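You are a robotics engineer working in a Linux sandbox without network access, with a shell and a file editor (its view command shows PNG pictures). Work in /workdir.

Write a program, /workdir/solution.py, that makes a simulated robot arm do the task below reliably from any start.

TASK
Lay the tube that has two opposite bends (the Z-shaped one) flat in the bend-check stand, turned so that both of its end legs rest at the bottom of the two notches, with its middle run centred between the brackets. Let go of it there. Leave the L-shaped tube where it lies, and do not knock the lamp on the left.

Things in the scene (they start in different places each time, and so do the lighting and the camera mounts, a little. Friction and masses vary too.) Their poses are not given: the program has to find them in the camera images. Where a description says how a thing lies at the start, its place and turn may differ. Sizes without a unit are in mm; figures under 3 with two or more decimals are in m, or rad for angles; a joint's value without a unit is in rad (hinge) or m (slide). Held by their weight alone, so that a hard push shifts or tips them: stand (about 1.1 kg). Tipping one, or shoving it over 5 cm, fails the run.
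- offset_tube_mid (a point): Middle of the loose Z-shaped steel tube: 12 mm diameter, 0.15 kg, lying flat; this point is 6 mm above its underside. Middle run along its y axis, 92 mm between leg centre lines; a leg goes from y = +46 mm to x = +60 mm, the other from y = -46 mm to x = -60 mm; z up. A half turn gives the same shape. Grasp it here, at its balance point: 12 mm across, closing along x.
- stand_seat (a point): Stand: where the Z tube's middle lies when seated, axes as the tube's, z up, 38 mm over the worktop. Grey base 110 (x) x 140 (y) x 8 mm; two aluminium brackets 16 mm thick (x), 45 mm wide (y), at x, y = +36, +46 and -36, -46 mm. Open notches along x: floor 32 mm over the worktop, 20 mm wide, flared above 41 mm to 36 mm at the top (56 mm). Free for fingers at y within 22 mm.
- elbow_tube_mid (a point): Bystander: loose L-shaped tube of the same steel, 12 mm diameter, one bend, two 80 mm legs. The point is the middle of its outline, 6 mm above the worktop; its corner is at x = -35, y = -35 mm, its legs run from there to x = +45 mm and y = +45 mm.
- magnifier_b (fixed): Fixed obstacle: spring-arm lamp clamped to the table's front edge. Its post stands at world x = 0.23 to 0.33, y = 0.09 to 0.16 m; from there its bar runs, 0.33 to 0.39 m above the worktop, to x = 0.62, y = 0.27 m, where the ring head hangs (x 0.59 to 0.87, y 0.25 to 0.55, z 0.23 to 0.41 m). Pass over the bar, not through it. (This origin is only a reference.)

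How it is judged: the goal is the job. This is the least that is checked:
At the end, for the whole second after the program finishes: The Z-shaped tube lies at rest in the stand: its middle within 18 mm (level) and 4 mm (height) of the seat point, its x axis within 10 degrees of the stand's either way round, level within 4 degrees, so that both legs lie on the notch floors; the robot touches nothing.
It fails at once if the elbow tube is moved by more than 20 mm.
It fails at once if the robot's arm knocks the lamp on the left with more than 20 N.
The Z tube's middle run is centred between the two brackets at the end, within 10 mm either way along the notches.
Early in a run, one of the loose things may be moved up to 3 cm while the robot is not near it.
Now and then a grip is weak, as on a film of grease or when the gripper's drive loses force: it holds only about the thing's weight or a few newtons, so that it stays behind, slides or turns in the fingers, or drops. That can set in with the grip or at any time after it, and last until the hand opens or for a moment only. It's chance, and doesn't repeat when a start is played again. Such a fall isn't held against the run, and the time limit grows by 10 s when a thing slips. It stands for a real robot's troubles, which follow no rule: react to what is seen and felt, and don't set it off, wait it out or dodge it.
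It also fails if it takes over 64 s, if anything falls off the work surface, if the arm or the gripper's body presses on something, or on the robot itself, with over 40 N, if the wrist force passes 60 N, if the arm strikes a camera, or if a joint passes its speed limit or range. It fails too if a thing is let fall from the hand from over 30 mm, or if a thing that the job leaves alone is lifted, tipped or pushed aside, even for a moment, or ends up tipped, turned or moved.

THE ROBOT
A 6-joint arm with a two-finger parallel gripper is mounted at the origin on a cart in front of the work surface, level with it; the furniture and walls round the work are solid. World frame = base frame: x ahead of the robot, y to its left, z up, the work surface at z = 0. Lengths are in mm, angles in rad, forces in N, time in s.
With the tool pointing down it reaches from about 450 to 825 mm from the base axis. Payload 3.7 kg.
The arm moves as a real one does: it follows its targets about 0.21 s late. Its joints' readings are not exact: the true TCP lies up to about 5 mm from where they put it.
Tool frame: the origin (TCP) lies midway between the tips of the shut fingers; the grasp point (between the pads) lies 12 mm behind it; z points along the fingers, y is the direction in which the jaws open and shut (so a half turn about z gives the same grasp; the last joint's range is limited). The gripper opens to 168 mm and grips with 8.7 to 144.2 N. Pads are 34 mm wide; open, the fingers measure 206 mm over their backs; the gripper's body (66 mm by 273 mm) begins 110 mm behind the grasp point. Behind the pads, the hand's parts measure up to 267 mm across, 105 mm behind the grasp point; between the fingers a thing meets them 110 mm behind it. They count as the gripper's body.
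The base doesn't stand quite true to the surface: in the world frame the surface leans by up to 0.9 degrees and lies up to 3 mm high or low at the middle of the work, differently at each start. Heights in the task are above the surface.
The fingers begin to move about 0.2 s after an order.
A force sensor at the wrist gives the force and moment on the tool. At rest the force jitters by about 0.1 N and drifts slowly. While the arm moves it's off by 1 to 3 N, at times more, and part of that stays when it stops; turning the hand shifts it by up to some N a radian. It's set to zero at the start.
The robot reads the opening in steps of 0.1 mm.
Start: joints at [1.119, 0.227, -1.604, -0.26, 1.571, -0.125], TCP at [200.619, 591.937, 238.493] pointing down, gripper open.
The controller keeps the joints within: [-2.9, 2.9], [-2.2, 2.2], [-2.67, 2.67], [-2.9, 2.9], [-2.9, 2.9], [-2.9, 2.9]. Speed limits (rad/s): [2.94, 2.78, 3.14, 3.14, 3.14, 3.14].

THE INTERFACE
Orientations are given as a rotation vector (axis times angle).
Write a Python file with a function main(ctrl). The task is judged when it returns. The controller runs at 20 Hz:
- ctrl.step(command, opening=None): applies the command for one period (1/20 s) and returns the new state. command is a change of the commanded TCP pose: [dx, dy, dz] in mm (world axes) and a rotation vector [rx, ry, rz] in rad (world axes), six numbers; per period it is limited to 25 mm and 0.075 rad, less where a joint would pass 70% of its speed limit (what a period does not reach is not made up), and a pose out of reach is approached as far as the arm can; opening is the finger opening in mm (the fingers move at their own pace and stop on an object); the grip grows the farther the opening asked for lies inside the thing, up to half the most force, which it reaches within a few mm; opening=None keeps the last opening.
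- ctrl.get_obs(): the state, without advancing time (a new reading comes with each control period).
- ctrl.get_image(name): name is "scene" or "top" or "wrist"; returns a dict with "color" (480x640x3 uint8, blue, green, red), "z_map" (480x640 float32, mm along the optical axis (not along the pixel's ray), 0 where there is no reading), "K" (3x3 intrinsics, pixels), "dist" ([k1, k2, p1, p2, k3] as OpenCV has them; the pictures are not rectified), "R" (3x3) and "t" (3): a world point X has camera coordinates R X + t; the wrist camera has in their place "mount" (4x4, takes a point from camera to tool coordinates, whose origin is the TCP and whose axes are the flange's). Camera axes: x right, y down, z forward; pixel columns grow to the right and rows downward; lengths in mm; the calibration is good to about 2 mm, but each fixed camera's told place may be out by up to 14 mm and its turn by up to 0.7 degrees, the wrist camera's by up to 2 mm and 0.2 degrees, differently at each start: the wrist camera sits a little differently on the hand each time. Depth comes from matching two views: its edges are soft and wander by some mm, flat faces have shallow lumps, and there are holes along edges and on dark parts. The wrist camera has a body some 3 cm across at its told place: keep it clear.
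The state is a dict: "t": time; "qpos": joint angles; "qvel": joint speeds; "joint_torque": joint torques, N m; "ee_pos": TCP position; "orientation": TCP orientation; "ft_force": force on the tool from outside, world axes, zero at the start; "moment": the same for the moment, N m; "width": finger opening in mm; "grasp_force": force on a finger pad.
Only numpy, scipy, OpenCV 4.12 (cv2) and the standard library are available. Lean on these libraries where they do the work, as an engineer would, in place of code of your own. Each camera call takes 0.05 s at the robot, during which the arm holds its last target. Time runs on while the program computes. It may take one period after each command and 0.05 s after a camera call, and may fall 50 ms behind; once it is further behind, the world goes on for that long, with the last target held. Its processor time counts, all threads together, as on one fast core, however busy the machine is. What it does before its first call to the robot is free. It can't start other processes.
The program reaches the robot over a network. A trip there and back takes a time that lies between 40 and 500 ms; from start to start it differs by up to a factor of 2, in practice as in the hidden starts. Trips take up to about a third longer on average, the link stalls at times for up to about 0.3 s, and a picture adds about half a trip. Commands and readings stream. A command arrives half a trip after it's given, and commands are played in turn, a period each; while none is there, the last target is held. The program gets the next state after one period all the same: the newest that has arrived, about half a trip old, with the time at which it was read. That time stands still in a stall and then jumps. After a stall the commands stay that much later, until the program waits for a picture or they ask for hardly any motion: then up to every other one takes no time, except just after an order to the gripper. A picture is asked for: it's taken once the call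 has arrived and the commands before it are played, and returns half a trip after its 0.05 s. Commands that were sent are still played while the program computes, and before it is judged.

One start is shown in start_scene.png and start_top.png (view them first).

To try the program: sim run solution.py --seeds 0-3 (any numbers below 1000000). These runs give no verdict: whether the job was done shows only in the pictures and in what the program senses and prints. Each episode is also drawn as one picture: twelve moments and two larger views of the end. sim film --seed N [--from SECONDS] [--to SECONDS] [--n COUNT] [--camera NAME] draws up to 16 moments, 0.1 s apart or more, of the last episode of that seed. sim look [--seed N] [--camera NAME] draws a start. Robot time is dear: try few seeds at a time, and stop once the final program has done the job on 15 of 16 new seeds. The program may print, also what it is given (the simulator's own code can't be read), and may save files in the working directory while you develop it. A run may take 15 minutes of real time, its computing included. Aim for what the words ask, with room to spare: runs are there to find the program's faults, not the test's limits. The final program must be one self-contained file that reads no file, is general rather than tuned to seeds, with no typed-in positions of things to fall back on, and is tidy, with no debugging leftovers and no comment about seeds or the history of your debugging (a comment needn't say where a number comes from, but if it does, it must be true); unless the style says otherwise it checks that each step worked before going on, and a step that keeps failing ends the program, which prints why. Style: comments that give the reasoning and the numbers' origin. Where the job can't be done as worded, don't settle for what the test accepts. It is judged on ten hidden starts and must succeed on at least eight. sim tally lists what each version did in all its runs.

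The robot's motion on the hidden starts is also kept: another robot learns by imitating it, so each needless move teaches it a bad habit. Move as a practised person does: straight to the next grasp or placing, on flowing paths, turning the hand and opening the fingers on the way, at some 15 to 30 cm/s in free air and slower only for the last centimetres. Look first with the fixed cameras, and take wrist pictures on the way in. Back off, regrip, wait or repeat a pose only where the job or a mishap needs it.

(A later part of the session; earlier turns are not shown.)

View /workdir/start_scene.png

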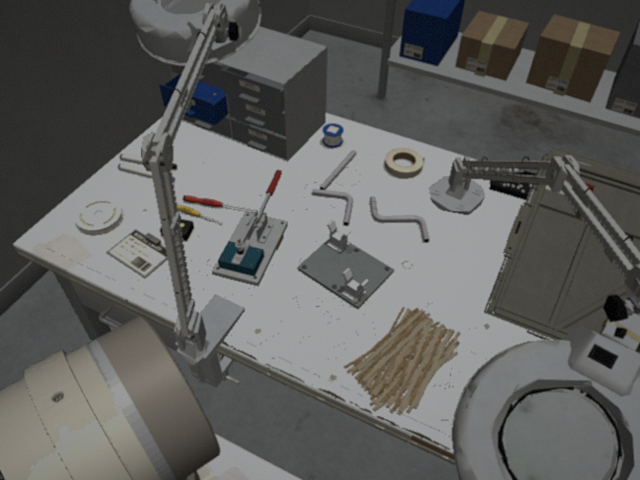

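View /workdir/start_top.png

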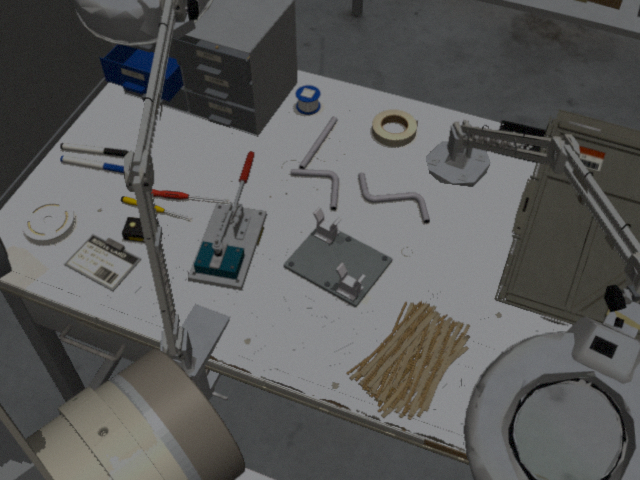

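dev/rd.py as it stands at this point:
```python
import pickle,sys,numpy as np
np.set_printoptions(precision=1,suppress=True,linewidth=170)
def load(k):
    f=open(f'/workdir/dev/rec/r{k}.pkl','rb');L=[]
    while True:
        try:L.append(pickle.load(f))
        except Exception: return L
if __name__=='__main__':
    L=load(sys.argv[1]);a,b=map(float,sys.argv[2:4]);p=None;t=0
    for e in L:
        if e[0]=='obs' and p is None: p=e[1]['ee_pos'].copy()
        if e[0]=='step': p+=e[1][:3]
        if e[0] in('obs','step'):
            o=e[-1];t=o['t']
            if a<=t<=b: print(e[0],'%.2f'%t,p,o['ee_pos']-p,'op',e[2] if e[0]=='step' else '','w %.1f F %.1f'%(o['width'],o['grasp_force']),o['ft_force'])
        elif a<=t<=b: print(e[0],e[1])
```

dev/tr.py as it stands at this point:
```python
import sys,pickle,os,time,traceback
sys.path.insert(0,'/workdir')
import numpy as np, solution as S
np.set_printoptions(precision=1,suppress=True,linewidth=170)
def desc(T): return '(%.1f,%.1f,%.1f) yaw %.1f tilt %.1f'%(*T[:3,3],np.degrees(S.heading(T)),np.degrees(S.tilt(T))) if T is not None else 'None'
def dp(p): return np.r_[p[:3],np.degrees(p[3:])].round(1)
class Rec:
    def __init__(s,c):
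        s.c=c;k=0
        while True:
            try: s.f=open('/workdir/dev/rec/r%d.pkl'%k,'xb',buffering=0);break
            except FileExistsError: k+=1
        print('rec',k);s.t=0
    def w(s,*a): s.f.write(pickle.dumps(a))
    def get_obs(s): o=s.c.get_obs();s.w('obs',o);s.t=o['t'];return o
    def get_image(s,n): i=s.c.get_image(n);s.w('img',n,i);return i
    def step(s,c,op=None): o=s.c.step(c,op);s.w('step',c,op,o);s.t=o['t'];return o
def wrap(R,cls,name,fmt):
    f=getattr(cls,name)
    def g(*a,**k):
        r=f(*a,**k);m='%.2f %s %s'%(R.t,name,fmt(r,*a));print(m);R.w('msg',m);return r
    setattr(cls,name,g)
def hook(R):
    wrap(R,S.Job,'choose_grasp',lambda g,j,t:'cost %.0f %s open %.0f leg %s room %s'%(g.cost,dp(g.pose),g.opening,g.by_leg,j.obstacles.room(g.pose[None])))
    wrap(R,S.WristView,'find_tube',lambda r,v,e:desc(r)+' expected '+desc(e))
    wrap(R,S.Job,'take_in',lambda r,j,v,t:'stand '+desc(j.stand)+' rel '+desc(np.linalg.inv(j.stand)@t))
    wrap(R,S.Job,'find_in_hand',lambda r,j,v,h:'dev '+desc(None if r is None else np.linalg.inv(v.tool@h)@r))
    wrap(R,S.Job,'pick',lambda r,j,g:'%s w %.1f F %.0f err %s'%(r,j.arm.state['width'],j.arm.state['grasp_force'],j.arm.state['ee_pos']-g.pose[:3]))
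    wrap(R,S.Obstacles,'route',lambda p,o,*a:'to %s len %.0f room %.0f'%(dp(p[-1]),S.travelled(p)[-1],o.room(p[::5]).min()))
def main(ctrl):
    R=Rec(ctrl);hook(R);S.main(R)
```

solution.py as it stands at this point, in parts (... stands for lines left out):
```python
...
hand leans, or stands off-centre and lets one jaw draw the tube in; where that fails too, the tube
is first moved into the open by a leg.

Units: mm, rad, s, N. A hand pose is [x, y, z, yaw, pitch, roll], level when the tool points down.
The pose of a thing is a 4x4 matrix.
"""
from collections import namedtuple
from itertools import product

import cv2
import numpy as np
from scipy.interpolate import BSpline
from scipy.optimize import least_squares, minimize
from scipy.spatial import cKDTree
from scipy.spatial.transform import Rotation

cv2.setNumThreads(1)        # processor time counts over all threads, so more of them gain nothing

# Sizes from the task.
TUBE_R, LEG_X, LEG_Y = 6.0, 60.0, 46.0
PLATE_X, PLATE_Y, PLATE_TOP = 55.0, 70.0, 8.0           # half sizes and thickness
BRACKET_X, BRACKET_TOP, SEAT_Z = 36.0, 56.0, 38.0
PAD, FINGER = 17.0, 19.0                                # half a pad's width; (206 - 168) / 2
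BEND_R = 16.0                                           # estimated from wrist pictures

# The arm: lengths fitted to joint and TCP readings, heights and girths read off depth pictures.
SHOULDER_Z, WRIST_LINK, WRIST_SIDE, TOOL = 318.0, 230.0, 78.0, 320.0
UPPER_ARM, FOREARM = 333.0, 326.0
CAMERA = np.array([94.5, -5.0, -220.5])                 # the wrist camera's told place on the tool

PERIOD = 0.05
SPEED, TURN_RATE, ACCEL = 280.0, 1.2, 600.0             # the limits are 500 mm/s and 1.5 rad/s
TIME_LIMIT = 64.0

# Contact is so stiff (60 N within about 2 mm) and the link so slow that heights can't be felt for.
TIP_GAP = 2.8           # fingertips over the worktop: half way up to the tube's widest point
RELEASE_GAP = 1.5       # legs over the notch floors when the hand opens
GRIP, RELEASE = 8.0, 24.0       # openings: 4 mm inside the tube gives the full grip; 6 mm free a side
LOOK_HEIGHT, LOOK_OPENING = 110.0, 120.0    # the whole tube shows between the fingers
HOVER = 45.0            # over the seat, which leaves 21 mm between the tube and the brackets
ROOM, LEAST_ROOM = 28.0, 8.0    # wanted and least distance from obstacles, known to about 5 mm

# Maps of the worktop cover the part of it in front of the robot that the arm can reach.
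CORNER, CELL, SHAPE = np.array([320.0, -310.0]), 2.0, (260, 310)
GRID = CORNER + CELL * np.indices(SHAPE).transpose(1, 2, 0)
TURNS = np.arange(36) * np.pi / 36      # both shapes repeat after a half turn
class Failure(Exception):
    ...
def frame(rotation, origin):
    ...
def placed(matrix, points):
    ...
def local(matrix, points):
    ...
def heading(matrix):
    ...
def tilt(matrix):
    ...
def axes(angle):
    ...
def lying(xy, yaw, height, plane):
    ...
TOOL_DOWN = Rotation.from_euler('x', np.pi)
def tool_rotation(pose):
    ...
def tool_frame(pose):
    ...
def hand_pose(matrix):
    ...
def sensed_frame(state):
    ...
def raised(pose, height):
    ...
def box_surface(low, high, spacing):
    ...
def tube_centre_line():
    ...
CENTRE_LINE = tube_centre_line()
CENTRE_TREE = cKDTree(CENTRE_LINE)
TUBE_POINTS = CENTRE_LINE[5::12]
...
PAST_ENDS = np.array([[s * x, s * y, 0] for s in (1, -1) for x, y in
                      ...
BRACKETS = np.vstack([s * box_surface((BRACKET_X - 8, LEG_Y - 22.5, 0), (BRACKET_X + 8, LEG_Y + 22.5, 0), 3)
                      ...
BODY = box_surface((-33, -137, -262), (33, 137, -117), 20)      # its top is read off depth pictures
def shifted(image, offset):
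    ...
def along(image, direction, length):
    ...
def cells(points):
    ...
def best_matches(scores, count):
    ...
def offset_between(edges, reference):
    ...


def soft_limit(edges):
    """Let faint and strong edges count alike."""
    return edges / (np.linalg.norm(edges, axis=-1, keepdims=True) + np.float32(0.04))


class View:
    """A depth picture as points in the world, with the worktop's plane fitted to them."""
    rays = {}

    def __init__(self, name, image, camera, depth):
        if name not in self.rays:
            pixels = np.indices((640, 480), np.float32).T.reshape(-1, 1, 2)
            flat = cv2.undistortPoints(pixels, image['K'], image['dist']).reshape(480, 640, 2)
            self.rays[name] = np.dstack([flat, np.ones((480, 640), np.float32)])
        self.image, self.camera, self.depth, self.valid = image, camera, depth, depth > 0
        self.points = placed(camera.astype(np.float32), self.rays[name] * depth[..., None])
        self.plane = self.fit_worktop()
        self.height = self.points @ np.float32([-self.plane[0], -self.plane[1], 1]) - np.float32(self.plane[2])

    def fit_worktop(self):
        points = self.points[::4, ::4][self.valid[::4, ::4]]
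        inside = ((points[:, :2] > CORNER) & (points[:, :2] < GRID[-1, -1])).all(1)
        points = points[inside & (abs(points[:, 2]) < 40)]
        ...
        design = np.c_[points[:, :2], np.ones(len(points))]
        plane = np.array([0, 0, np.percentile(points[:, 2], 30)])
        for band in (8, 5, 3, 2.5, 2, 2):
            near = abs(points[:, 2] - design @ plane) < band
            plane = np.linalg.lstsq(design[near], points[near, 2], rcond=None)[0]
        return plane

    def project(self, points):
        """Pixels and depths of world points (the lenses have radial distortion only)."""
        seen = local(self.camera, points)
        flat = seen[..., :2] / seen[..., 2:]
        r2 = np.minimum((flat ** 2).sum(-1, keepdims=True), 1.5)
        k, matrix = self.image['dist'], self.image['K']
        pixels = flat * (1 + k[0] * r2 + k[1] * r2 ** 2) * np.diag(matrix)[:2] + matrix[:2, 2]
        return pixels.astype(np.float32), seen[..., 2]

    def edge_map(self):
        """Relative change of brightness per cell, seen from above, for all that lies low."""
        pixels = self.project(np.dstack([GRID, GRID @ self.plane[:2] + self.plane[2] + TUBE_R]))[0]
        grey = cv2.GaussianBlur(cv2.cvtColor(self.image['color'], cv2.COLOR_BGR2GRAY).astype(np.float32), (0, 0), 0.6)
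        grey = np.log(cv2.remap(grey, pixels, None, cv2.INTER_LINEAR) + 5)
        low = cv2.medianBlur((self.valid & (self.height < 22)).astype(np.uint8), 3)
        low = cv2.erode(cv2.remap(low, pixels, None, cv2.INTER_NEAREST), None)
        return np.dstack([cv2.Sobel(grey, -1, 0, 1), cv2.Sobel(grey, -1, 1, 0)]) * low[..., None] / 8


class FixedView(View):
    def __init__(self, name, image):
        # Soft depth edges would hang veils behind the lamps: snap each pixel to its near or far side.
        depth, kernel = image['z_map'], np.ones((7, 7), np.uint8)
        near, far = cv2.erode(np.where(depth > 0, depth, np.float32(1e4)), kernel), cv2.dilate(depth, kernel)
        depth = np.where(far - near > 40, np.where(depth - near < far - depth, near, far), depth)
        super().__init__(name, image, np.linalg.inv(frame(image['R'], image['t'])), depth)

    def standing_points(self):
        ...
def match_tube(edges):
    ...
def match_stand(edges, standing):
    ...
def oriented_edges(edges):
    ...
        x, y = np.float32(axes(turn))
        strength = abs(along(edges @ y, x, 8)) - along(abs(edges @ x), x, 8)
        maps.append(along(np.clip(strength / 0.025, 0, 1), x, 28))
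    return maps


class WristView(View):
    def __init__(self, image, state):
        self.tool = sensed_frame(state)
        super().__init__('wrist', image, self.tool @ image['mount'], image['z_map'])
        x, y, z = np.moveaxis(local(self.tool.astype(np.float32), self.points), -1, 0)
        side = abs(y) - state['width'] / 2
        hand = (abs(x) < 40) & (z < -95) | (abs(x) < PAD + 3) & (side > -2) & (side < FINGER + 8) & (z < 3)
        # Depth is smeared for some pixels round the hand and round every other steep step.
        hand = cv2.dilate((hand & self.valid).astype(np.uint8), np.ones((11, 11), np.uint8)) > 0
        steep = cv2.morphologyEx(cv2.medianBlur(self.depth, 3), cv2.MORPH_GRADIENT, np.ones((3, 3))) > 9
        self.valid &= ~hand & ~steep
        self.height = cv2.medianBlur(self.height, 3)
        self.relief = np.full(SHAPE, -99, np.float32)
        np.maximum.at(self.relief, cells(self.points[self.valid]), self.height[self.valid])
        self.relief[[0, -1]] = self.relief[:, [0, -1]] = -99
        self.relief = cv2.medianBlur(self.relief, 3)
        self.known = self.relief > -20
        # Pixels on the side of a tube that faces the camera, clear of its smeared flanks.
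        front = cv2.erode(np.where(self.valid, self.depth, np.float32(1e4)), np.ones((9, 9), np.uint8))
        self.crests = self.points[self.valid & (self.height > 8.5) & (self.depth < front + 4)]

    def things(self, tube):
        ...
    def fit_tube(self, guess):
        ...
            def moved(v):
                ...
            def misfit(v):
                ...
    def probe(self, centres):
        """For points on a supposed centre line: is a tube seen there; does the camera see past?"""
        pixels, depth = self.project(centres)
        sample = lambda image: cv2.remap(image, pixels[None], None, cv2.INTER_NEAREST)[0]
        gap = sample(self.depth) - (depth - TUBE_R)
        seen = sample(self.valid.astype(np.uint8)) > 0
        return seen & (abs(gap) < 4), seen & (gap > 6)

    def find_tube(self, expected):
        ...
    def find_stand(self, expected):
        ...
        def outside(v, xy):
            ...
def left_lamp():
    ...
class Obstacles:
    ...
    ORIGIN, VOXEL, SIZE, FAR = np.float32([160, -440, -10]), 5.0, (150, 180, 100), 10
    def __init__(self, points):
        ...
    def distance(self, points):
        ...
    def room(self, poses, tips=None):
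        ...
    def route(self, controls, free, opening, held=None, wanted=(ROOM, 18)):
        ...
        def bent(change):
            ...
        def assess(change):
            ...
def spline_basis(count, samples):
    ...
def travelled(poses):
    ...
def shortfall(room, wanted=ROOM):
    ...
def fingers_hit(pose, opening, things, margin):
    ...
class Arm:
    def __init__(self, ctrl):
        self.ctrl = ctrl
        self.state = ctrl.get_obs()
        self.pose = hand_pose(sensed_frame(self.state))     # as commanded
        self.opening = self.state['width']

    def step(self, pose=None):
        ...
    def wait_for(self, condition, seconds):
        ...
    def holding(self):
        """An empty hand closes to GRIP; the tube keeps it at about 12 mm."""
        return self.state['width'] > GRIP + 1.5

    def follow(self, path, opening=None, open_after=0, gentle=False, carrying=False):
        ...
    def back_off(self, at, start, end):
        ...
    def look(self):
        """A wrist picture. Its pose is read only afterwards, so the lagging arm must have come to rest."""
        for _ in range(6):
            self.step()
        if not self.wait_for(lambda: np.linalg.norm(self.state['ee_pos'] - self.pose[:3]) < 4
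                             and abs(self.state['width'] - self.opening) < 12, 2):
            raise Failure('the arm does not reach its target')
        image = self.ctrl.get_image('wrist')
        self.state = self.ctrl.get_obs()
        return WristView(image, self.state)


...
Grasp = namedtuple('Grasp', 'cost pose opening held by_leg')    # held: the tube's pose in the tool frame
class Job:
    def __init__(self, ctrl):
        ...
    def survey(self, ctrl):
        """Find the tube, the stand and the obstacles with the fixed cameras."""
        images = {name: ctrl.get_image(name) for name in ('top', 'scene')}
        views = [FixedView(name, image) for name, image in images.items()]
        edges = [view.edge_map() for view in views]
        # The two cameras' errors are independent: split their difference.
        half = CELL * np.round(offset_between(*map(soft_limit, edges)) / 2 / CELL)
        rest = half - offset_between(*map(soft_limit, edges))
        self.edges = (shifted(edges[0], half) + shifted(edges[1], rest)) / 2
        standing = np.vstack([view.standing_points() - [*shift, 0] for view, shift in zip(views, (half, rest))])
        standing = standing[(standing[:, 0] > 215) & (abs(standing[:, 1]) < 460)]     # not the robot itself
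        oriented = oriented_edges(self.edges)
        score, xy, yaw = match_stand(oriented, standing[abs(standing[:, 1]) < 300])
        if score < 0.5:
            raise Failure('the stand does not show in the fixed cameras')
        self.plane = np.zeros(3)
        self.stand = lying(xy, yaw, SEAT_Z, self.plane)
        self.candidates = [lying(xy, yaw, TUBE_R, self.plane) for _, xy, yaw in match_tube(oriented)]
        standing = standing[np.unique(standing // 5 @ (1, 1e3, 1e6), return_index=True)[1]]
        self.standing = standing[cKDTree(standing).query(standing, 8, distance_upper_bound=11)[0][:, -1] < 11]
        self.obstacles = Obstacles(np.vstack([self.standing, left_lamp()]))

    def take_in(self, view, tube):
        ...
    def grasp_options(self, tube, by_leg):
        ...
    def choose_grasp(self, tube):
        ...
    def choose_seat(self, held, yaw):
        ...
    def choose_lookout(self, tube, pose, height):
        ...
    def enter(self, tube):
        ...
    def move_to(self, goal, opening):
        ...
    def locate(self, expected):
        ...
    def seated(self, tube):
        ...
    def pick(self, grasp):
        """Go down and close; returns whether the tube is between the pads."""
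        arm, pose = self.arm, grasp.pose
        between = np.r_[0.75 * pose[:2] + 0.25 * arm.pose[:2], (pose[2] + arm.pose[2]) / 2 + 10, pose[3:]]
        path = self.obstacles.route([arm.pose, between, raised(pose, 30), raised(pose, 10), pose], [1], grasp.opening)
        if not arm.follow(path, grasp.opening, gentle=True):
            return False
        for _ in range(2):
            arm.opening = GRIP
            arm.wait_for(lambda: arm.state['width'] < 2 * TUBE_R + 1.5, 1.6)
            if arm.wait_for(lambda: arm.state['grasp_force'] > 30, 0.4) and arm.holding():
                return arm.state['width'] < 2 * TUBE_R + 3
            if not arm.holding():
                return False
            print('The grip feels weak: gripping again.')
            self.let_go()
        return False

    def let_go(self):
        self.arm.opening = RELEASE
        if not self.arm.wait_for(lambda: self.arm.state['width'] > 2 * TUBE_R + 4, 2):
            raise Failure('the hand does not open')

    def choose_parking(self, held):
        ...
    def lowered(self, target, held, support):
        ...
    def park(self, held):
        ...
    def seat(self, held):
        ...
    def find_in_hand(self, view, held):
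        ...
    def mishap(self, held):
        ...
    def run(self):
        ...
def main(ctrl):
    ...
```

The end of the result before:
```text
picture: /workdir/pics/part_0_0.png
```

```bash
cd /workdir; cat > dev/touch.py <<'E'
import sys; sys.path.insert(0,'/workdir/dev')
from tr import *
def main(ctrl):
    R=Rec(ctrl);j=S.Job(R);a=j.arm;j.enter(j.candidates[0])
    v,t=j.locate(j.candidates[0]);print('look1',desc(t),a.state['ee_pos']-a.pose[:3])
    for _ in range(12):a.step()
    v,t=j.locate(t);print('look2',desc(t),a.state['ee_pos']-a.pose[:3]);j.take_in(v,t)
    g=min([g for g in j.grasp_options(t,False)],key=lambda g:g.cost+abs(g.pose[3]-a.pose[3]));z0=t[2,3]-6;p=g.pose.copy();p[2]=z0+1.5
    a.follow(j.obstacles.route([a.pose,S.raised(p,30),S.raised(p,10),p],[],26),26,gentle=True)
    for _ in range(16):a.step()
    f0=a.state['ft_force'][2];c=None
    for k in range(14):
        f=a.state['ft_force'][2]-f0;print('cmd %.2f obs %.2f F %.1f'%(a.pose[2]-z0,a.state['ee_pos'][2]-z0,f))
        if f>8:break
        a.step(S.raised(a.pose,-.5))
        for _ in range(9):a.step()
    base=a.pose.copy()
    for gap in(1.5,2.5,3.5,4.5,5.5):
        a.step(S.raised(base,gap));a.opening=16
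        for _ in range(9):a.step()
        a.opening=3
        for _ in range(16):a.step()
        print('obs %.2f w %.1f G %.0f F %.1f'%(a.state['ee_pos'][2]-z0,a.state['width'],a.state['grasp_force'],a.state['ft_force'][2]-f0))
E
sim run dev/touch.py --seeds 1,3,4
```

```text
seed 1: ran (20.75 s, 0.58 s of it while the program computed)
  peaks (forces smoothed over 0.04 s; joint_speed as a share of its limit): {'wrist_N': 32.38, 'joint_speed': 0.24}
  printed:
    rec 3
    look1 (650.0,-12.4,9.7) yaw 59.5 tilt 0.6 [0.6 0.2 2. ]
    look2 (650.6,-13.0,10.2) yaw 59.6 tilt 0.5 [0.2 0.4 0.5]
    cmd 1.50 obs 2.24 F 0.0
    cmd 1.00 obs 1.51 F -0.0
    cmd 0.50 obs 1.04 F 0.1
    cmd 0.00 obs 0.51 F 0.1
    cmd -0.50 obs -0.01 F -0.0
    cmd -1.00 obs -0.48 F -0.1
    cmd -1.50 obs -0.96 F -0.1
    cmd -2.00 obs -1.45 F 0.1
    cmd -2.50 obs -1.85 F 8.7
    obs -0.62 w 10.5 G 72 F -1.0
    obs 0.56 w 10.4 G 72 F 0.9
    obs 1.51 w 10.2 G 72 F 0.4
    obs 2.78 w 9.6 G 72 F 5.4
    obs 6.59 w 7.2 G 6 F 8.8
seed 3: ran (23.95 s, 0.47 s of it while the program computed)
  peaks (forces smoothed over 0.04 s; joint_speed as a share of its limit): {'wrist_N': 30.42, 'joint_speed': 0.22}
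  printed:
    rec 5
    look1 (682.0,31.9,12.0) yaw 146.8 tilt 1.0 [0.3 0.1 1.4]
    look2 (682.5,31.8,12.8) yaw 146.3 tilt 1.0 [0.1 0.2 0.5]
    cmd 1.50 obs 2.28 F 0.0
    cmd 1.00 obs 1.54 F -0.1
    cmd 0.50 obs 0.97 F 0.1
    cmd 0.00 obs 0.52 F -0.2
    cmd -0.50 obs -0.03 F 0.1
    cmd -1.00 obs -0.46 F -0.1
    cmd -1.50 obs -0.99 F -0.1
    cmd -2.00 obs -1.38 F -0.1
    cmd -2.50 obs -1.88 F -0.3
    cmd -3.00 obs -2.43 F -0.2
    cmd -3.50 obs -2.89 F -0.1
    cmd -4.00 obs -3.38 F -0.0
    cmd -4.50 obs -3.96 F -0.0
    cmd -5.00 obs -4.13 F 2.0
    obs -3.78 w 10.5 G 72 F -1.7
    obs -2.37 w 10.5 G 72 F -0.2
    obs -1.45 w 10.4 G 72 F 0.1
    obs -0.28 w 10.1 G 72 F 5.7
    obs 0.66 w 9.5 G 72 F 2.6
seed 4: ran (20.62 s, 0.46 s of it while the program computed)
  peaks (forces smoothed over 0.04 s; joint_speed as a share of its limit): {'wrist_N': 15.58, 'joint_speed': 0.26}
  printed:
    rec 4
    look1 (602.8,27.7,12.8) yaw 171.8 tilt 0.4 [ 0.4 -0.   1.2]
    look2 (602.9,27.6,13.5) yaw 172.0 tilt 0.3 [0.1 0.1 0.1]
    cmd 1.50 obs 2.02 F 0.0
    cmd 1.00 obs 1.27 F 0.2
    cmd 0.50 obs 0.65 F -0.2
    cmd 0.00 obs 0.12 F -0.0
    cmd -0.50 obs -0.31 F -0.2
    cmd -1.00 obs -0.84 F -0.2
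    cmd -1.50 obs -1.41 F -0.2
    cmd -2.00 obs -1.62 F 12.1
    obs -0.53 w 10.5 G 72 F -1.2
    obs 0.64 w 10.5 G 72 F -1.6
    obs 1.70 w 10.2 G 72 F 1.0
    obs 2.79 w 9.9 G 72 F 5.1
    obs 3.66 w 9.2 G 71 F 2.0
seed 1 drawn, picture: /workdir/pics/film_20_1.png
seed 3 drawn, picture: /workdir/pics/film_20_3.png
seed 4 drawn, picture: /workdir/pics/film_20_4.png
3 run
```

```bash
cd /workdir; cat > dev/tip.py <<'E'
import sys; sys.path[:0]=['dev','.']
from rd import *; import solution as S, cv2
np.set_printoptions(precision=2)
def tip(im,o):
    v=S.View.__new__(S.View);v.image=im;v.camera=im['mount']
    px=np.indices((640,480),np.float32).T.reshape(-1,1,2);fl=cv2.undistortPoints(px,im['K'],im['dist']).reshape(480,640,2)
    X=S.placed(im['mount'],np.dstack([fl,np.ones((480,640))])*im['z_map'][...,None]);x,y,z=np.moveaxis(X,-1,0);out=[]
    for s in(1,-1):
        side=s*y-o['width']/2
        m=(abs(x-17)<4)&(side>4)&(side<13)&(z<-12)&(z>-60);face=np.median(x[m])
        zz=np.arange(-16,8,.1);P=np.stack(np.broadcast_arrays(face,s*(o['width']/2+np.linspace(2.5,5.5,6))[:,None],zz),-1)
        c=cv2.remap(im['color'].astype(np.float32),v.project(P)[0],None,cv2.INTER_CUBIC).mean(0)
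        g=np.linalg.norm(np.gradient(cv2.GaussianBlur(c,(1,0),0,sigmaY=8),axis=0),axis=1)
        out+=[face,zz[g.argmax()],g.max()*10]
    return np.array(out)
for k in sys.argv[1:]:
    L=load(k);print('rec',k)
    for i,e in enumerate(L):
        if e[0]=='img' and e[1]=='wrist': r=tip(e[2],L[i+1][1]);print('  w %.0f'%L[i+1][1]['width'],r,'mean %.2f'%((r[1]+r[4])/2))
for k in range(12):
    d=pickle.load(open(f'dev/g_{k}.pkl','rb'));r=tip(d['wrist'],d['obs']);print(k,r,'mean %.2f'%((r[1]+r[4])/2))
E
python3 dev/tip.py 0 1 2 3 5 4
cat > dev/rp.py <<'E'
import sys; sys.path[:0]=['dev','.']
from rd import *; import solution as S, cv2
from tr import desc,dp
def setup(k):
    L=load(k);im={e[1]:e[2] for e in L if e[0]=='img' and e[1]!='wrist'};o=[e[1] for e in L if e[0]=='obs'][0]
    class C:
        get_image=lambda s,n:im[n]
        get_obs=lambda s:o
    return S.Job(C()),[(e[2],L[i+1][1]) for i,e in enumerate(L) if e[0]=='img' and e[1]=='wrist']
def relief(v):
    c=cv2.applyColorMap(np.clip((v.relief+3)*255/40,0,255).astype(np.uint8),cv2.COLORMAP_TURBO);c[~v.known]=0
    return cv2.resize(c[::-1,::-1],None,fx=3,fy=3,interpolation=0)
if __name__=='__main__':
    j,W=setup(sys.argv[1]);v=S.WristView(*W[0]);t=v.find_tube(j.candidates[0]);j.take_in(v,t);j.arm.pose=S.hand_pose(v.tool)
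    for g in sorted(j.grasp_options(t,False),key=lambda g:g.cost):
        if abs(g.pose[3]-j.arm.pose[3])<1 and g.cost<45: print('%.0f'%g.cost,dp(g.pose),g.opening,j.obstacles.room(np.array([g.pose,S.raised(g.pose,30)])),[S.fingers_hit(g.pose,g.opening-a,j.things,b) for a,b in((0,6),(12,5),(12,2))],'seat %.0f'%j.choose_seat(g.held,g.pose[3])[0])
    cv2.imwrite('dev/h.png',np.hstack([relief(v),cv2.copyMakeBorder(W[0][0]['color'],0,300,0,0,0)]))
E
python3 dev/rp.py 0
```

View /workdir/dev/h.png

```text
rec 0
  w 120 [15.88 -3.    6.38 15.88 -4.2  15.9 ] mean -3.60
  w 120 [15.88 -3.   25.71 15.94 -4.2  65.87] mean -3.60
  w 120 [15.8  -2.8  24.4  16.04 -4.4  66.45] mean -3.60
  w 120 [16.06 -3.5  25.68 16.16 -4.8  66.31] mean -4.15
  w 120 [15.84 -3.1  23.71 16.06 -4.5  65.11] mean -3.80
  w 120 [15.49 -1.9  23.58 16.07 -4.5  64.99] mean -3.20
  w 120 [15.81 -2.7  23.79 15.92 -4.2  61.48] mean -3.45
rec 1
  w 120 [16.7   2.3  27.53 16.32 -4.   26.85] mean -0.85
  w 120 [16.65  5.7  29.59 16.69 -5.   29.25] mean 0.35
  w 120 [16.57  5.2  26.32 16.48 -4.4  28.07] mean 0.40
  w 120 [16.6   4.9  18.1  16.36 -4.1  34.09] mean 0.40
  w 120 [16.42  4.2  17.93 16.32 -4.   34.26] mean 0.10
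  w 120 [16.45 -4.2  54.24 16.46 -4.5  68.32] mean -4.35
  w 120 [16.46 -4.1  20.17 16.36 -4.1  28.01] mean -4.10
rec 2
  w 120 [16.01 -0.8  55.37 16.18 -2.1  59.22] mean -1.45
  w 120 [16.15 -1.1  38.37 16.16 -1.9  25.37] mean -1.50
  w 120 [15.99 -0.6  38.5  16.12 -1.9  37.37] mean -1.25
  w 120 [16.07 -0.8  40.16 16.22 -2.2  37.79] mean -1.50
  w 120 [16.19 -1.2  39.26 16.49 -2.9  36.81] mean -2.05
  w 120 [16.01 -0.7  40.77 16.22 -2.1  38.14] mean -1.40
  w 120 [16.17 -1.2  39.32 16.13 -1.9  38.85] mean -1.55
rec 3
  w 120 [16.52  2.8  28.73 16.5  -4.4  27.9 ] mean -0.80
  w 120 [16.31  3.5  30.54 16.61 -4.8  26.8 ] mean -0.65
rec 5
  w 120 [17.68 -5.3  24.76 17.5  -5.4  21.6 ] mean -5.35
  w 120 [17.74 -5.4  24.03 17.63 -5.7  21.96] mean -5.55
rec 4
  w 120 [17.59 -1.9  32.35 18.12 -4.3  31.8 ] mean -3.10
  w 120 [17.56 -1.8  32.32 18.04 -4.   32.23] mean -2.90
0 [15.89 -3.3  87.1  16.01 -4.5  27.22] mean -3.90
1 [16.48 -3.9  72.61 16.07 -3.4  42.22] mean -3.65
2 [15.62 -3.7  95.47 15.75 -2.3  29.27] mean -3.00
3 [ 17.88  -6.2  116.34  17.73  -6.6   40.84] mean -6.40
4 [17.77 -2.6  88.43 17.93 -4.5  45.58] mean -3.55
5 [ 18.11  -2.3  110.8   18.55  -2.1   58.74] mean -2.20
6 [15.19 -3.2  98.15 15.86 -4.2  39.28] mean -3.70
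7 [17.28 -4.9  90.31 17.67 -5.   37.93] mean -4.95
8 [16.27 -2.   77.14 16.2  -2.4  35.56] mean -2.20
9 [ 16.6   -4.9  105.27  16.61  -3.5   53.34] mean -4.20
10 [16.14 -1.2  65.54 15.99 -1.8  46.96] mean -1.50
11 [16.32 -4.9  47.05 16.45 -4.2   8.91] mean -4.55
0 [662.4  89.7  10.  -17.1   0.1   0.7] 36 [5. 5.] [np.True_, np.True_, np.True_] seat 8
7 [664.1  89.2  12.4 -17.1  -7.9   0.7] 36 [10.   7.1] [np.True_, np.True_, np.True_] seat 8
7 [660.6  90.3  12.4 -17.1   8.1   0.7] 36 [0. 5.] [np.True_, np.True_, np.True_] seat 8
10 [657.9  75.4   9.8 -17.1   0.1   0.7] 66 [14.1 15. ] [np.True_, np.True_, np.True_] seat 8
10 [666.8 104.1  10.2 -17.1   0.1   0.7] 66 [0. 0.] [np.True_, np.True_, np.True_] seat 8
17 [659.7  74.9  12.2 -17.1  -7.9   0.7] 66 [21.2 18.7] [np.True_, np.True_, np.True_] seat 8
17 [668.5 103.5  12.6 -17.1  -7.9   0.7] 66 [5. 0.] [np.True_, np.True_, np.True_] seat 8
17 [656.2  75.9  12.2 -17.1   8.1   0.7] 66 [14.1 15. ] [np.True_, np.True_, np.True_] seat 8
17 [665.  104.6  12.6 -17.1   8.1   0.7] 66 [0. 0.] [np.True_, np.True_, np.True_] seat 8
17 [665.8  88.7  14.7 -17.1 -15.9   0.7] 36 [0. 0.] [np.True_, np.True_, np.True_] seat 8
17 [658.9  90.8  14.7 -17.1  16.1   0.7] 36 [0. 5.] [np.True_, np.True_, np.True_] seat 8
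21 [653.5  61.    9.6 -17.1   0.1   0.7] 96 [29.2 29.6] [np.True_, np.True_, np.True_] seat 8
21 [671.2 118.4  10.4 -17.1   0.1   0.7] 96 [0. 5.] [np.True_, np.True_, np.True_] seat 8
28 [655.3  60.5  12.  -17.1  -7.9   0.7] 96 [30.8 26.9] [np.True_, np.True_, np.True_] seat 8
28 [672.9 117.9  12.8 -17.1  -7.9   0.7] 96 [0. 0.] [np.True_, np.True_, np.True_] seat 8
28 [651.8  61.6  12.  -17.1   8.1   0.7] 96 [26.9 30.8] [np.True_, np.True_, np.True_] seat 8
28 [669.4 118.9  12.8 -17.1   8.1   0.7] 96 [0. 0.] [np.True_, np.True_, np.True_] seat 8
28 [661.4  74.3  14.5 -17.1 -15.9   0.7] 66 [0. 0.] [np.True_, np.True_, np.True_] seat 8
28 [670.2 103.   14.9 -17.1 -15.9   0.7] 66 [5. 0.] [np.True_, np.True_, np.True_] seat 8
28 [654.5  76.5  14.5 -17.1  16.1   0.7] 66 [11.2 15. ] [np.True_, np.True_, np.True_] seat 8
28 [663.3 105.1  14.9 -17.1  16.1   0.7] 66 [0. 0.] [np.True_, np.True_, np.True_] seat 8
30 [667.3  88.2  16.7 -17.1 -22.9   0.7] 36 [0. 0.] [np.True_, np.True_, np.True_] seat 8
30 [657.4  91.3  16.7 -17.1  23.1   0.7] 36 [0. 0.] [np.True_, np.True_, np.True_] seat 8
31 [649.1  46.7   9.4 -17.1   0.1   0.7] 126 [43.9 44.2] [np.True_, np.True_, np.True_] seat 8
31 [675.6 132.7  10.6 -17.1   0.1   0.7] 126 [0. 0.] [np.True_, np.True_, np.True_] seat 8
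38 [650.9  46.2  11.8 -17.1  -7.9   0.7] 126 [35.4 28.3] [np.True_, np.True_, np.True_] seat 8
38 [677.3 132.2  13.  -17.1  -7.9   0.7] 126 [0. 0.] [np.True_, np.True_, np.True_] seat 8
38 [647.4  47.2  11.8 -17.1   8.1   0.7] 126 [43. 45.] [np.True_, np.True_, np.True_] seat 8
38 [673.9 133.3  13.  -17.1   8.1   0.7] 126 [0. 0.] [np.True_, np.True_, np.True_] seat 8
38 [657.   60.   14.3 -17.1 -15.9   0.7] 96 [8.7 7.1] [np.True_, np.True_, np.True_] seat 8
38 [674.6 117.3  15.1 -17.1 -15.9   0.7] 96 [5. 0.] [np.True_, np.True_, np.True_] seat 8
38 [650.1  62.1  14.3 -17.1  16.1   0.7] 96 [26.9 30.4] [np.True_, np.True_, np.True_] seat 8
38 [667.7 119.5  15.1 -17.1  16.1   0.7] 96 [0. 0.] [np.True_, np.True_, np.True_] seat 8
40 [662.9  73.8  16.5 -17.1 -22.9   0.7] 66 [0. 0.] [np.True_, np.True_, np.True_] seat 8
40 [671.8 102.5  16.9 -17.1 -22.9   0.7] 66 [0. 0.] [np.True_, np.True_, np.True_] seat 8
40 [653.   76.9  16.5 -17.1  23.1   0.7] 66 [11.2 15. ] [np.True_, np.True_, np.True_] seat 8
40 [661.8 105.6  16.9 -17.1  23.1   0.7] 66 [0. 0.] [np.True_, np.True_, np.True_] seat 8
```

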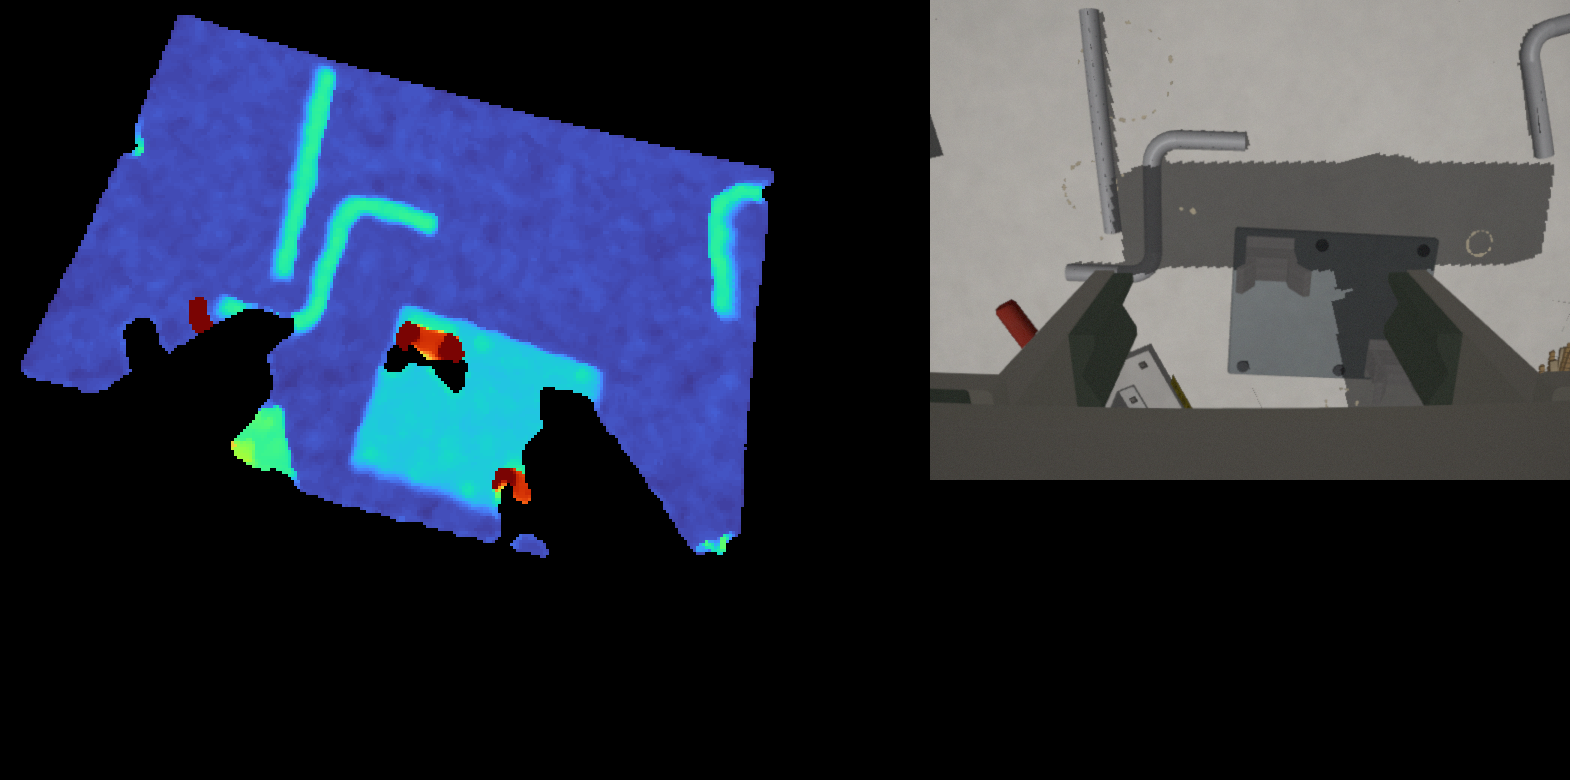

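```bash
cd /workdir; python3 - <<'E'
s=open('solution.py').read()
def rep(a,b):
    global s
    assert s.count(a)==1,a
    s=s.replace(a,b)
rep('''TIP_GAP = 2.8           # fingertips over the worktop: half way up to the tube's widest point
''','''TIP_GAP = 2.0           # fingertips over the worktop; in trials the grip was sound up to 4.5 mm
''')
rep('''GRIP, RELEASE = 8.0, 24.0       # openings: 4 mm inside the tube gives the full grip; 6 mm free a side
''','''GRIP, RELEASE = 4.0, 24.0       # openings: well inside the tube for the full grip; 6 mm free a side
''')
rep('''CAMERA = np.array(''','''START = np.array([200.619, 591.937, 238.493])           # told; the reading sags below this first target
CAMERA = np.array(''')
rep('''class View:
    """A depth picture as points in the world, with the worktop's plane fitted to them."""
    rays = {}

    def __init__(self, name, image, camera, depth):
        if name not in self.rays:
            pixels = np.indices((640, 480), np.float32).T.reshape(-1, 1, 2)
            flat = cv2.undistortPoints(pixels, image['K'], image['dist']).reshape(480, 640, 2)
            self.rays[name] = np.dstack([flat, np.ones((480, 640), np.float32)])
        self.image, self.camera, self.depth, self.valid = image, camera, depth, depth > 0
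        self.points = placed(camera.astype(np.float32), self.rays[name] * depth[..., None])
''','''@lru_cache
def pixel_rays(intrinsics, distortion):
    pixels = np.indices((640, 480), np.float32).T.reshape(-1, 1, 2)
    flat = cv2.undistortPoints(pixels, np.reshape(intrinsics, (3, 3)), np.array(distortion))
    return np.dstack([flat.reshape(480, 640, 2), np.ones((480, 640), np.float32)])


def unproject(image, camera, depth):
    rays = pixel_rays(tuple(image['K'].flat), tuple(image['dist']))
    return placed(camera.astype(np.float32), rays * depth[..., None])


def project(image, camera, points):
    """Pixels and depths of points (the lenses have radial distortion only)."""
    seen = local(camera, points)
    flat = seen[..., :2] / seen[..., 2:]
    r2 = np.minimum((flat ** 2).sum(-1, keepdims=True), 1.5)
    k, matrix = image['dist'], image['K']
    pixels = flat * (1 + k[0] * r2 + k[1] * r2 ** 2) * np.diag(matrix)[:2] + matrix[:2, 2]
    return pixels.astype(np.float32), seen[..., 2]


def corrected_mount(image, width):
    """The wrist camera's mount, shifted until it sees the open fingertips where they are.

    The mount's error and the depth's bias together put the worktop up to 4 mm off, more than the
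    grasp allows. Depth gives the fingers' front faces, and colour where the pads end on them.
    """
    usual_end, true_end = -3.6, -1.8    # tool z: mean over twelve starts; matched to slow touches of the worktop
    x, y, z = np.moveaxis(unproject(image, image['mount'], image['z_map']), -1, 0)
    heights = np.arange(usual_end - 5, usual_end + 5, 0.1)
    faces, ends = [], []
    for sign in (1, -1):
        side = sign * y - width / 2
        on_face = (abs(x - PAD) < 4) & (side > 4) & (side < 13) & (z < -12) & (z > -60)
        faces.append(np.median(x[on_face]) if on_face.any() else PAD)
        across = sign * (width / 2 + np.linspace(2.5, 5.5, 6))[:, None]
        pixels = project(image, image['mount'], np.stack(np.broadcast_arrays(faces[-1], across, heights), -1))[0]
        colours = cv2.remap(image['color'].astype(np.float32), pixels, None, cv2.INTER_CUBIC).mean(0)
        contrast = np.linalg.norm(gaussian_filter1d(colours, 8, axis=0, order=1, mode='nearest'), axis=1)
        edges = find_peaks(contrast, height=max(0.4, 0.3 * contrast.max()))[0]
        ends.append(heights[edges[0]] if len(edges) else usual_end)     # later edges are the background's
    end = np.mean(ends) if np.ptp(ends) < 3 else min(ends, key=lambda e: abs(e - usual_end))
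    return frame(np.eye(3), [PAD - np.mean(faces), 0, true_end - end]) @ image['mount']


class View:
    """A depth picture as points in the world, with the worktop's plane fitted to them."""

    def __init__(self, image, camera, depth):
        self.image, self.camera, self.depth, self.valid = image, camera, depth, depth > 0
        self.points = unproject(image, camera, depth)
''')
a=s.index("    def project(self, points):");b=s.index("    def edge_map")
s=s[:a]+s[b:]
rep("pixels = self.project(np.dstack([GRID, GRID @ self.plane[:2] + self.plane[2] + TUBE_R]))[0]","pixels = project(self.image, self.camera, np.dstack([GRID, GRID @ self.plane[:2] + self.plane[2] + TUBE_R]))[0]")
rep("self.project(centres)","project(self.image, self.camera, centres)")
rep("def __init__(self, name, image):","def __init__(self, image):")
rep("super().__init__(name, image, np","super().__init__(image, np")
rep("def __init__(self, image, state):","def __init__(self, image, state, mount):")
rep("super().__init__('wrist', image, self.tool @ image['mount'], image['z_map'])","super().__init__(image, self.tool @ mount, image['z_map'])")
rep('''        images = {name: ctrl.get_image(name) for name in ('top', 'scene')}
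        views = [FixedView(name, image) for name, image in images.items()]
''','''        views = [FixedView(image) for image in [ctrl.get_image('top'), ctrl.get_image('scene')]]
''')
rep('''        half = CELL * np.round(offset_between(*map(soft_limit, edges)) / 2 / CELL)
        rest = half - offset_between(*map(soft_limit, edges))
''','''        difference = offset_between(*map(soft_limit, edges))
        half = CELL * np.round(difference / 2 / CELL)
        rest = half - difference
''')
rep('''        return WristView(image, self.state)''','''        if self.mount is None:
            self.mount = corrected_mount(image, self.state['width'])
        return WristView(image, self.state, self.mount)''')
rep('''        self.opening = self.state['width']
''','''        if np.linalg.norm(self.pose[:3] - START) < 2:
            self.pose[:3] = START
        self.opening = self.state['width']
        self.mount = None
''')
rep("from itertools","from functools import lru_cache\nfrom itertools")
rep("from scipy.optimize import least_squares, minimize\n","from scipy.ndimage import gaussian_filter1d\nfrom scipy.optimize import least_squares, minimize\nfrom scipy.signal import find_peaks\n")
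rep('''keeps it at about 12 mm."""
        return self.state['width'] > GRIP + 1.5''','''keeps the soft pads about 10.5 mm apart."""
        return self.state['width'] > GRIP + 3''')
a=s.index("        for _ in range(2):\n            arm.opening = GRIP");b=s.index("    def let_go")
s=s[:a]+'''        for last_try in (False, True):
            arm.opening = GRIP
            if not arm.wait_for(lambda: arm.state['width'] < 2 * TUBE_R + 1, 1.8):
                return False
            firm = arm.wait_for(lambda: arm.state['grasp_force'] > 60, 0.4)     # the full grip is 72 N
            deep = arm.state['width'] > 9       # the pads sink in further when only their edges bite
            if firm and deep or last_try:
                return firm and arm.holding()
            print('The grip is weak: gripping again.' if deep else 'The grip is shallow: gripping lower.')
            self.let_go()
            if not deep:
                arm.step(raised(pose, -1.3))

'''+s[b:]
open('solution.py','w').write(s)
s=open('dev/tr.py').read()
s=s.replace("def hook(R):\n","def hook(R):\n    wrap(R,S,'corrected_mount',lambda m,i,w:(m-i['mount'])[:3,3])\n")
open('dev/tr.py','w').write(s)
s=open('dev/rp.py').read()
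s=s.replace("[(e[2],L[i+1][1]) for i,e in enumerate(L) if e[0]=='img' and e[1]=='wrist']","mounted([(e[2],L[i+1][1]) for i,e in enumerate(L) if e[0]=='img' and e[1]=='wrist'])").replace("def setup","def mounted(W):\n    m=S.corrected_mount(W[0][0],W[0][1]['width']);return [(*w,m) for w in W]\ndef setup")
open('dev/rp.py','w').write(s)
E
python3 - <<'E'
import sys; sys.path[:0]=['/workdir/dev','/workdir']
from rp import *
for k in range(6):
    L=load(k);print(k,[round((S.corrected_mount(e[2],120)-e[2]['mount'])[2,3],1).item() for e in L if e[0]=='img' and e[1]=='wrist'])
E
sim run dev/tr.py --seeds 0,1,22
```

```text
0 [1.8, 1.8, 1.8, 2.4, 2.0, 1.4, 1.7]
1 [2.7, 3.1, 2.7, 2.7, 2.3, 2.6, 2.3]
2 [-0.3, -0.3, -0.5, -0.3, 0.3, -0.4, -0.2]
3 [2.6, 2.5]
4 [1.3, 1.1]
5 [3.5, 3.8]
seed 0: ran (23.32 s, 1.41 s of it while the program computed)
  peaks (forces smoothed over 0.04 s; joint_speed as a share of its limit): {'wrist_N': 6.42, 'joint_speed': 0.4}
  printed:
    rec 7
    0.96 choose_grasp cost 23 [648.1  55.5   2.  -15.    0.    0. ] open 66 leg False room [32.]
    0.96 route to [623.1  30.5 112.  -15.    0.    0. ] len 991 room 50
    5.86 corrected_mount [1.  0.  2.3]
    5.86 find_tube (663.1,89.3,10.9) yaw 72.4 tilt 0.7 expected (652.0,70.0,6.0) yaw 75.0 tilt 0.0
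    5.86 take_in stand (562.8,-9.1,41.4) yaw 161.3 tilt 0.7 rel (-63.6,-124.9,-32.0) yaw -89.0 tilt 0.0
    5.86 choose_grasp cost 78 [694.8  37.3   6.3  72.4  -0.7   0.1] open 36 leg True room [50.]
    5.86 route to [694.8  37.3   6.3  72.4  -0.7   0.1] len 381 room 50
    9.28 pick True w 10.9 F 72 err [ 0.2 -0.   0.5]
    9.28 route to [734.8 -32.7   7.   72.4  -0.7   0.1] len 136 room 43
    11.23 choose_grasp cost 27 [703.3  19.5   8.4 -17.6   0.1   0.7] open 36 leg False room [50.]
    11.23 route to [703.3  19.5 118.4 -17.6   0.1   0.7] len 388 room 43
    13.91 find_tube (703.0,21.5,10.7) yaw 71.5 tilt 0.8 expected (703.3,19.5,12.4) yaw 72.4 tilt 0.8
    13.91 take_in stand (562.5,-7.1,42.0) yaw 161.4 tilt 0.8 rel (-124.2,-71.4,-32.0) yaw -89.9 tilt 0.0
    13.91 choose_grasp cost 8 [703.   21.5   6.7 -18.5   0.1   0.8] open 36 leg False room [50.]
    13.91 route to [703.   21.5   6.7 -18.5   0.1   0.8] len 112 room 50
    15.89 pick True w 10.8 F 72 err [0.3 0.  0.6]
    15.89 route to [562.5  -7.   83.   71.4  -0.8   0.1] len 387 room 41
    18.94 find_in_hand dev (-1.3,-0.8,-0.3) yaw -0.2 tilt 0.2
    18.94 route to [563.1  -9.1  39.8  72.2  -0.7  -0.1] len 43 room 40
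    20.27 route to [563.1  -9.1 109.8  72.2  -0.7  -0.1] len 70 room 40
    21.80 find_tube (564.5,-8.3,42.6) yaw 161.6 tilt 0.6 expected (564.6,-8.7,43.5) yaw 162.0 tilt 0.6
    21.80 take_in stand (565.3,-8.5,43.1) yaw 161.6 tilt 0.6 rel (0.8,0.0,-0.5) yaw 0.1 tilt 0.1
    The Z tube lies in the stand.
seed 1: ran (9.84 s, 0.68 s of it while the program computed)
  peaks (forces smoothed over 0.04 s; joint_speed as a share of its limit): {'wrist_N': 29.28, 'joint_speed': 0.58}
  printed:
    rec 6
    0.69 choose_grasp cost 11 [650.  12.   2. -25.   0.   0.] open 36 leg False room [50.]
    0.69 route to [650.  12. 112. -25.   0.   0.] len 1004 room 50
    5.41 corrected_mount [0.6 0.  2.4]
    5.41 find_tube (651.1,-13.3,7.2) yaw 59.9 tilt 0.6 expected (650.0,12.0,6.0) yaw 65.0 tilt 0.0
    5.41 take_in stand (511.3,-51.1,40.5) yaw -1.0 tilt 0.6 rel (139.4,40.2,-32.0) yaw 60.9 tilt 0.0
    5.41 choose_grasp cost 27 [654.3 -15.1   7.8 -30.1 -15.5  -0.2] open 36 leg False room [32.4]
    5.41 route to [654.3 -15.1   7.8 -30.1 -15.5  -0.2] len 120 room 27
    7.39 pick True w 9.2 F 72 err [0.4 0.2 1.5]
    7.39 route to [511.3 -54.7  86.1 -90.9 -15.9  -0.6] len 267 room 25
    The tube slipped out of the fingers.
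    7.83 route to [655.2 -14.8 117.1 -30.1 -15.5  -0.2] len 109 room 27
    Stopped: the empty hand met something.
seed 22: ran (15.51 s, 0.99 s of it while the program computed)
  peaks (forces smoothed over 0.04 s; joint_speed as a share of its limit): {'wrist_N': 5.77, 'joint_speed': 0.39}
  printed:
    rec 8
    0.80 choose_grasp cost 43 [ 611.1 -166.9    8.6  -10.   -23.     0. ] open 36 leg False room [36.1]
    0.80 route to [ 561.1 -141.9  118.6  -10.   -23.     0. ] len 1069 room 50
    6.04 corrected_mount [0.8 0.  0. ]
    6.04 find_tube (609.5,-156.1,6.9) yaw 76.2 tilt 0.1 expected (606.0,-166.0,6.0) yaw 80.0 tilt 0.0
    6.04 take_in stand (460.0,-10.0,38.7) yaw 5.0 tilt 0.1 rel (136.2,-158.5,-32.0) yaw 71.2 tilt 0.0
    6.04 choose_grasp cost 32 [ 613.  -157.     7.6  -13.8  -16.    -0.1] open 36 leg False room [33.2]
    6.04 route to [ 613.  -157.     7.6  -13.8  -16.    -0.1] len 127 room 25
    8.22 pick True w 9.6 F 72 err [0.3 0.2 0.6]
    8.22 route to [459.7  -6.4  84.4  94.9 -15.9   0.1] len 463 room 25
    11.32 find_in_hand dev (-0.4,0.0,-0.1) yaw 0.2 tilt 1.4
    11.32 route to [457.1  -2.5  41.4  95.4 -17.3   0. ] len 44 room 50
    12.68 route to [457.1  -2.5 111.4  95.4 -17.3   0. ] len 70 room 50
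    14.03 find_tube (458.4,-6.1,39.6) yaw 6.7 tilt 0.6 expected (457.8,-6.1,40.6) yaw -174.4 tilt 0.2
    14.03 take_in stand (457.3,-6.4,39.9) yaw 4.1 tilt 0.2 rel (1.1,0.2,-0.2) yaw 2.6 tilt 0.4
    The Z tube lies in the stand.
seed 0 drawn, picture: /workdir/pics/film_23_0.png
seed 1 drawn, picture: /workdir/pics/film_23_1.png
seed 22 drawn, picture: /workdir/pics/film_23_22.png
3 run
```

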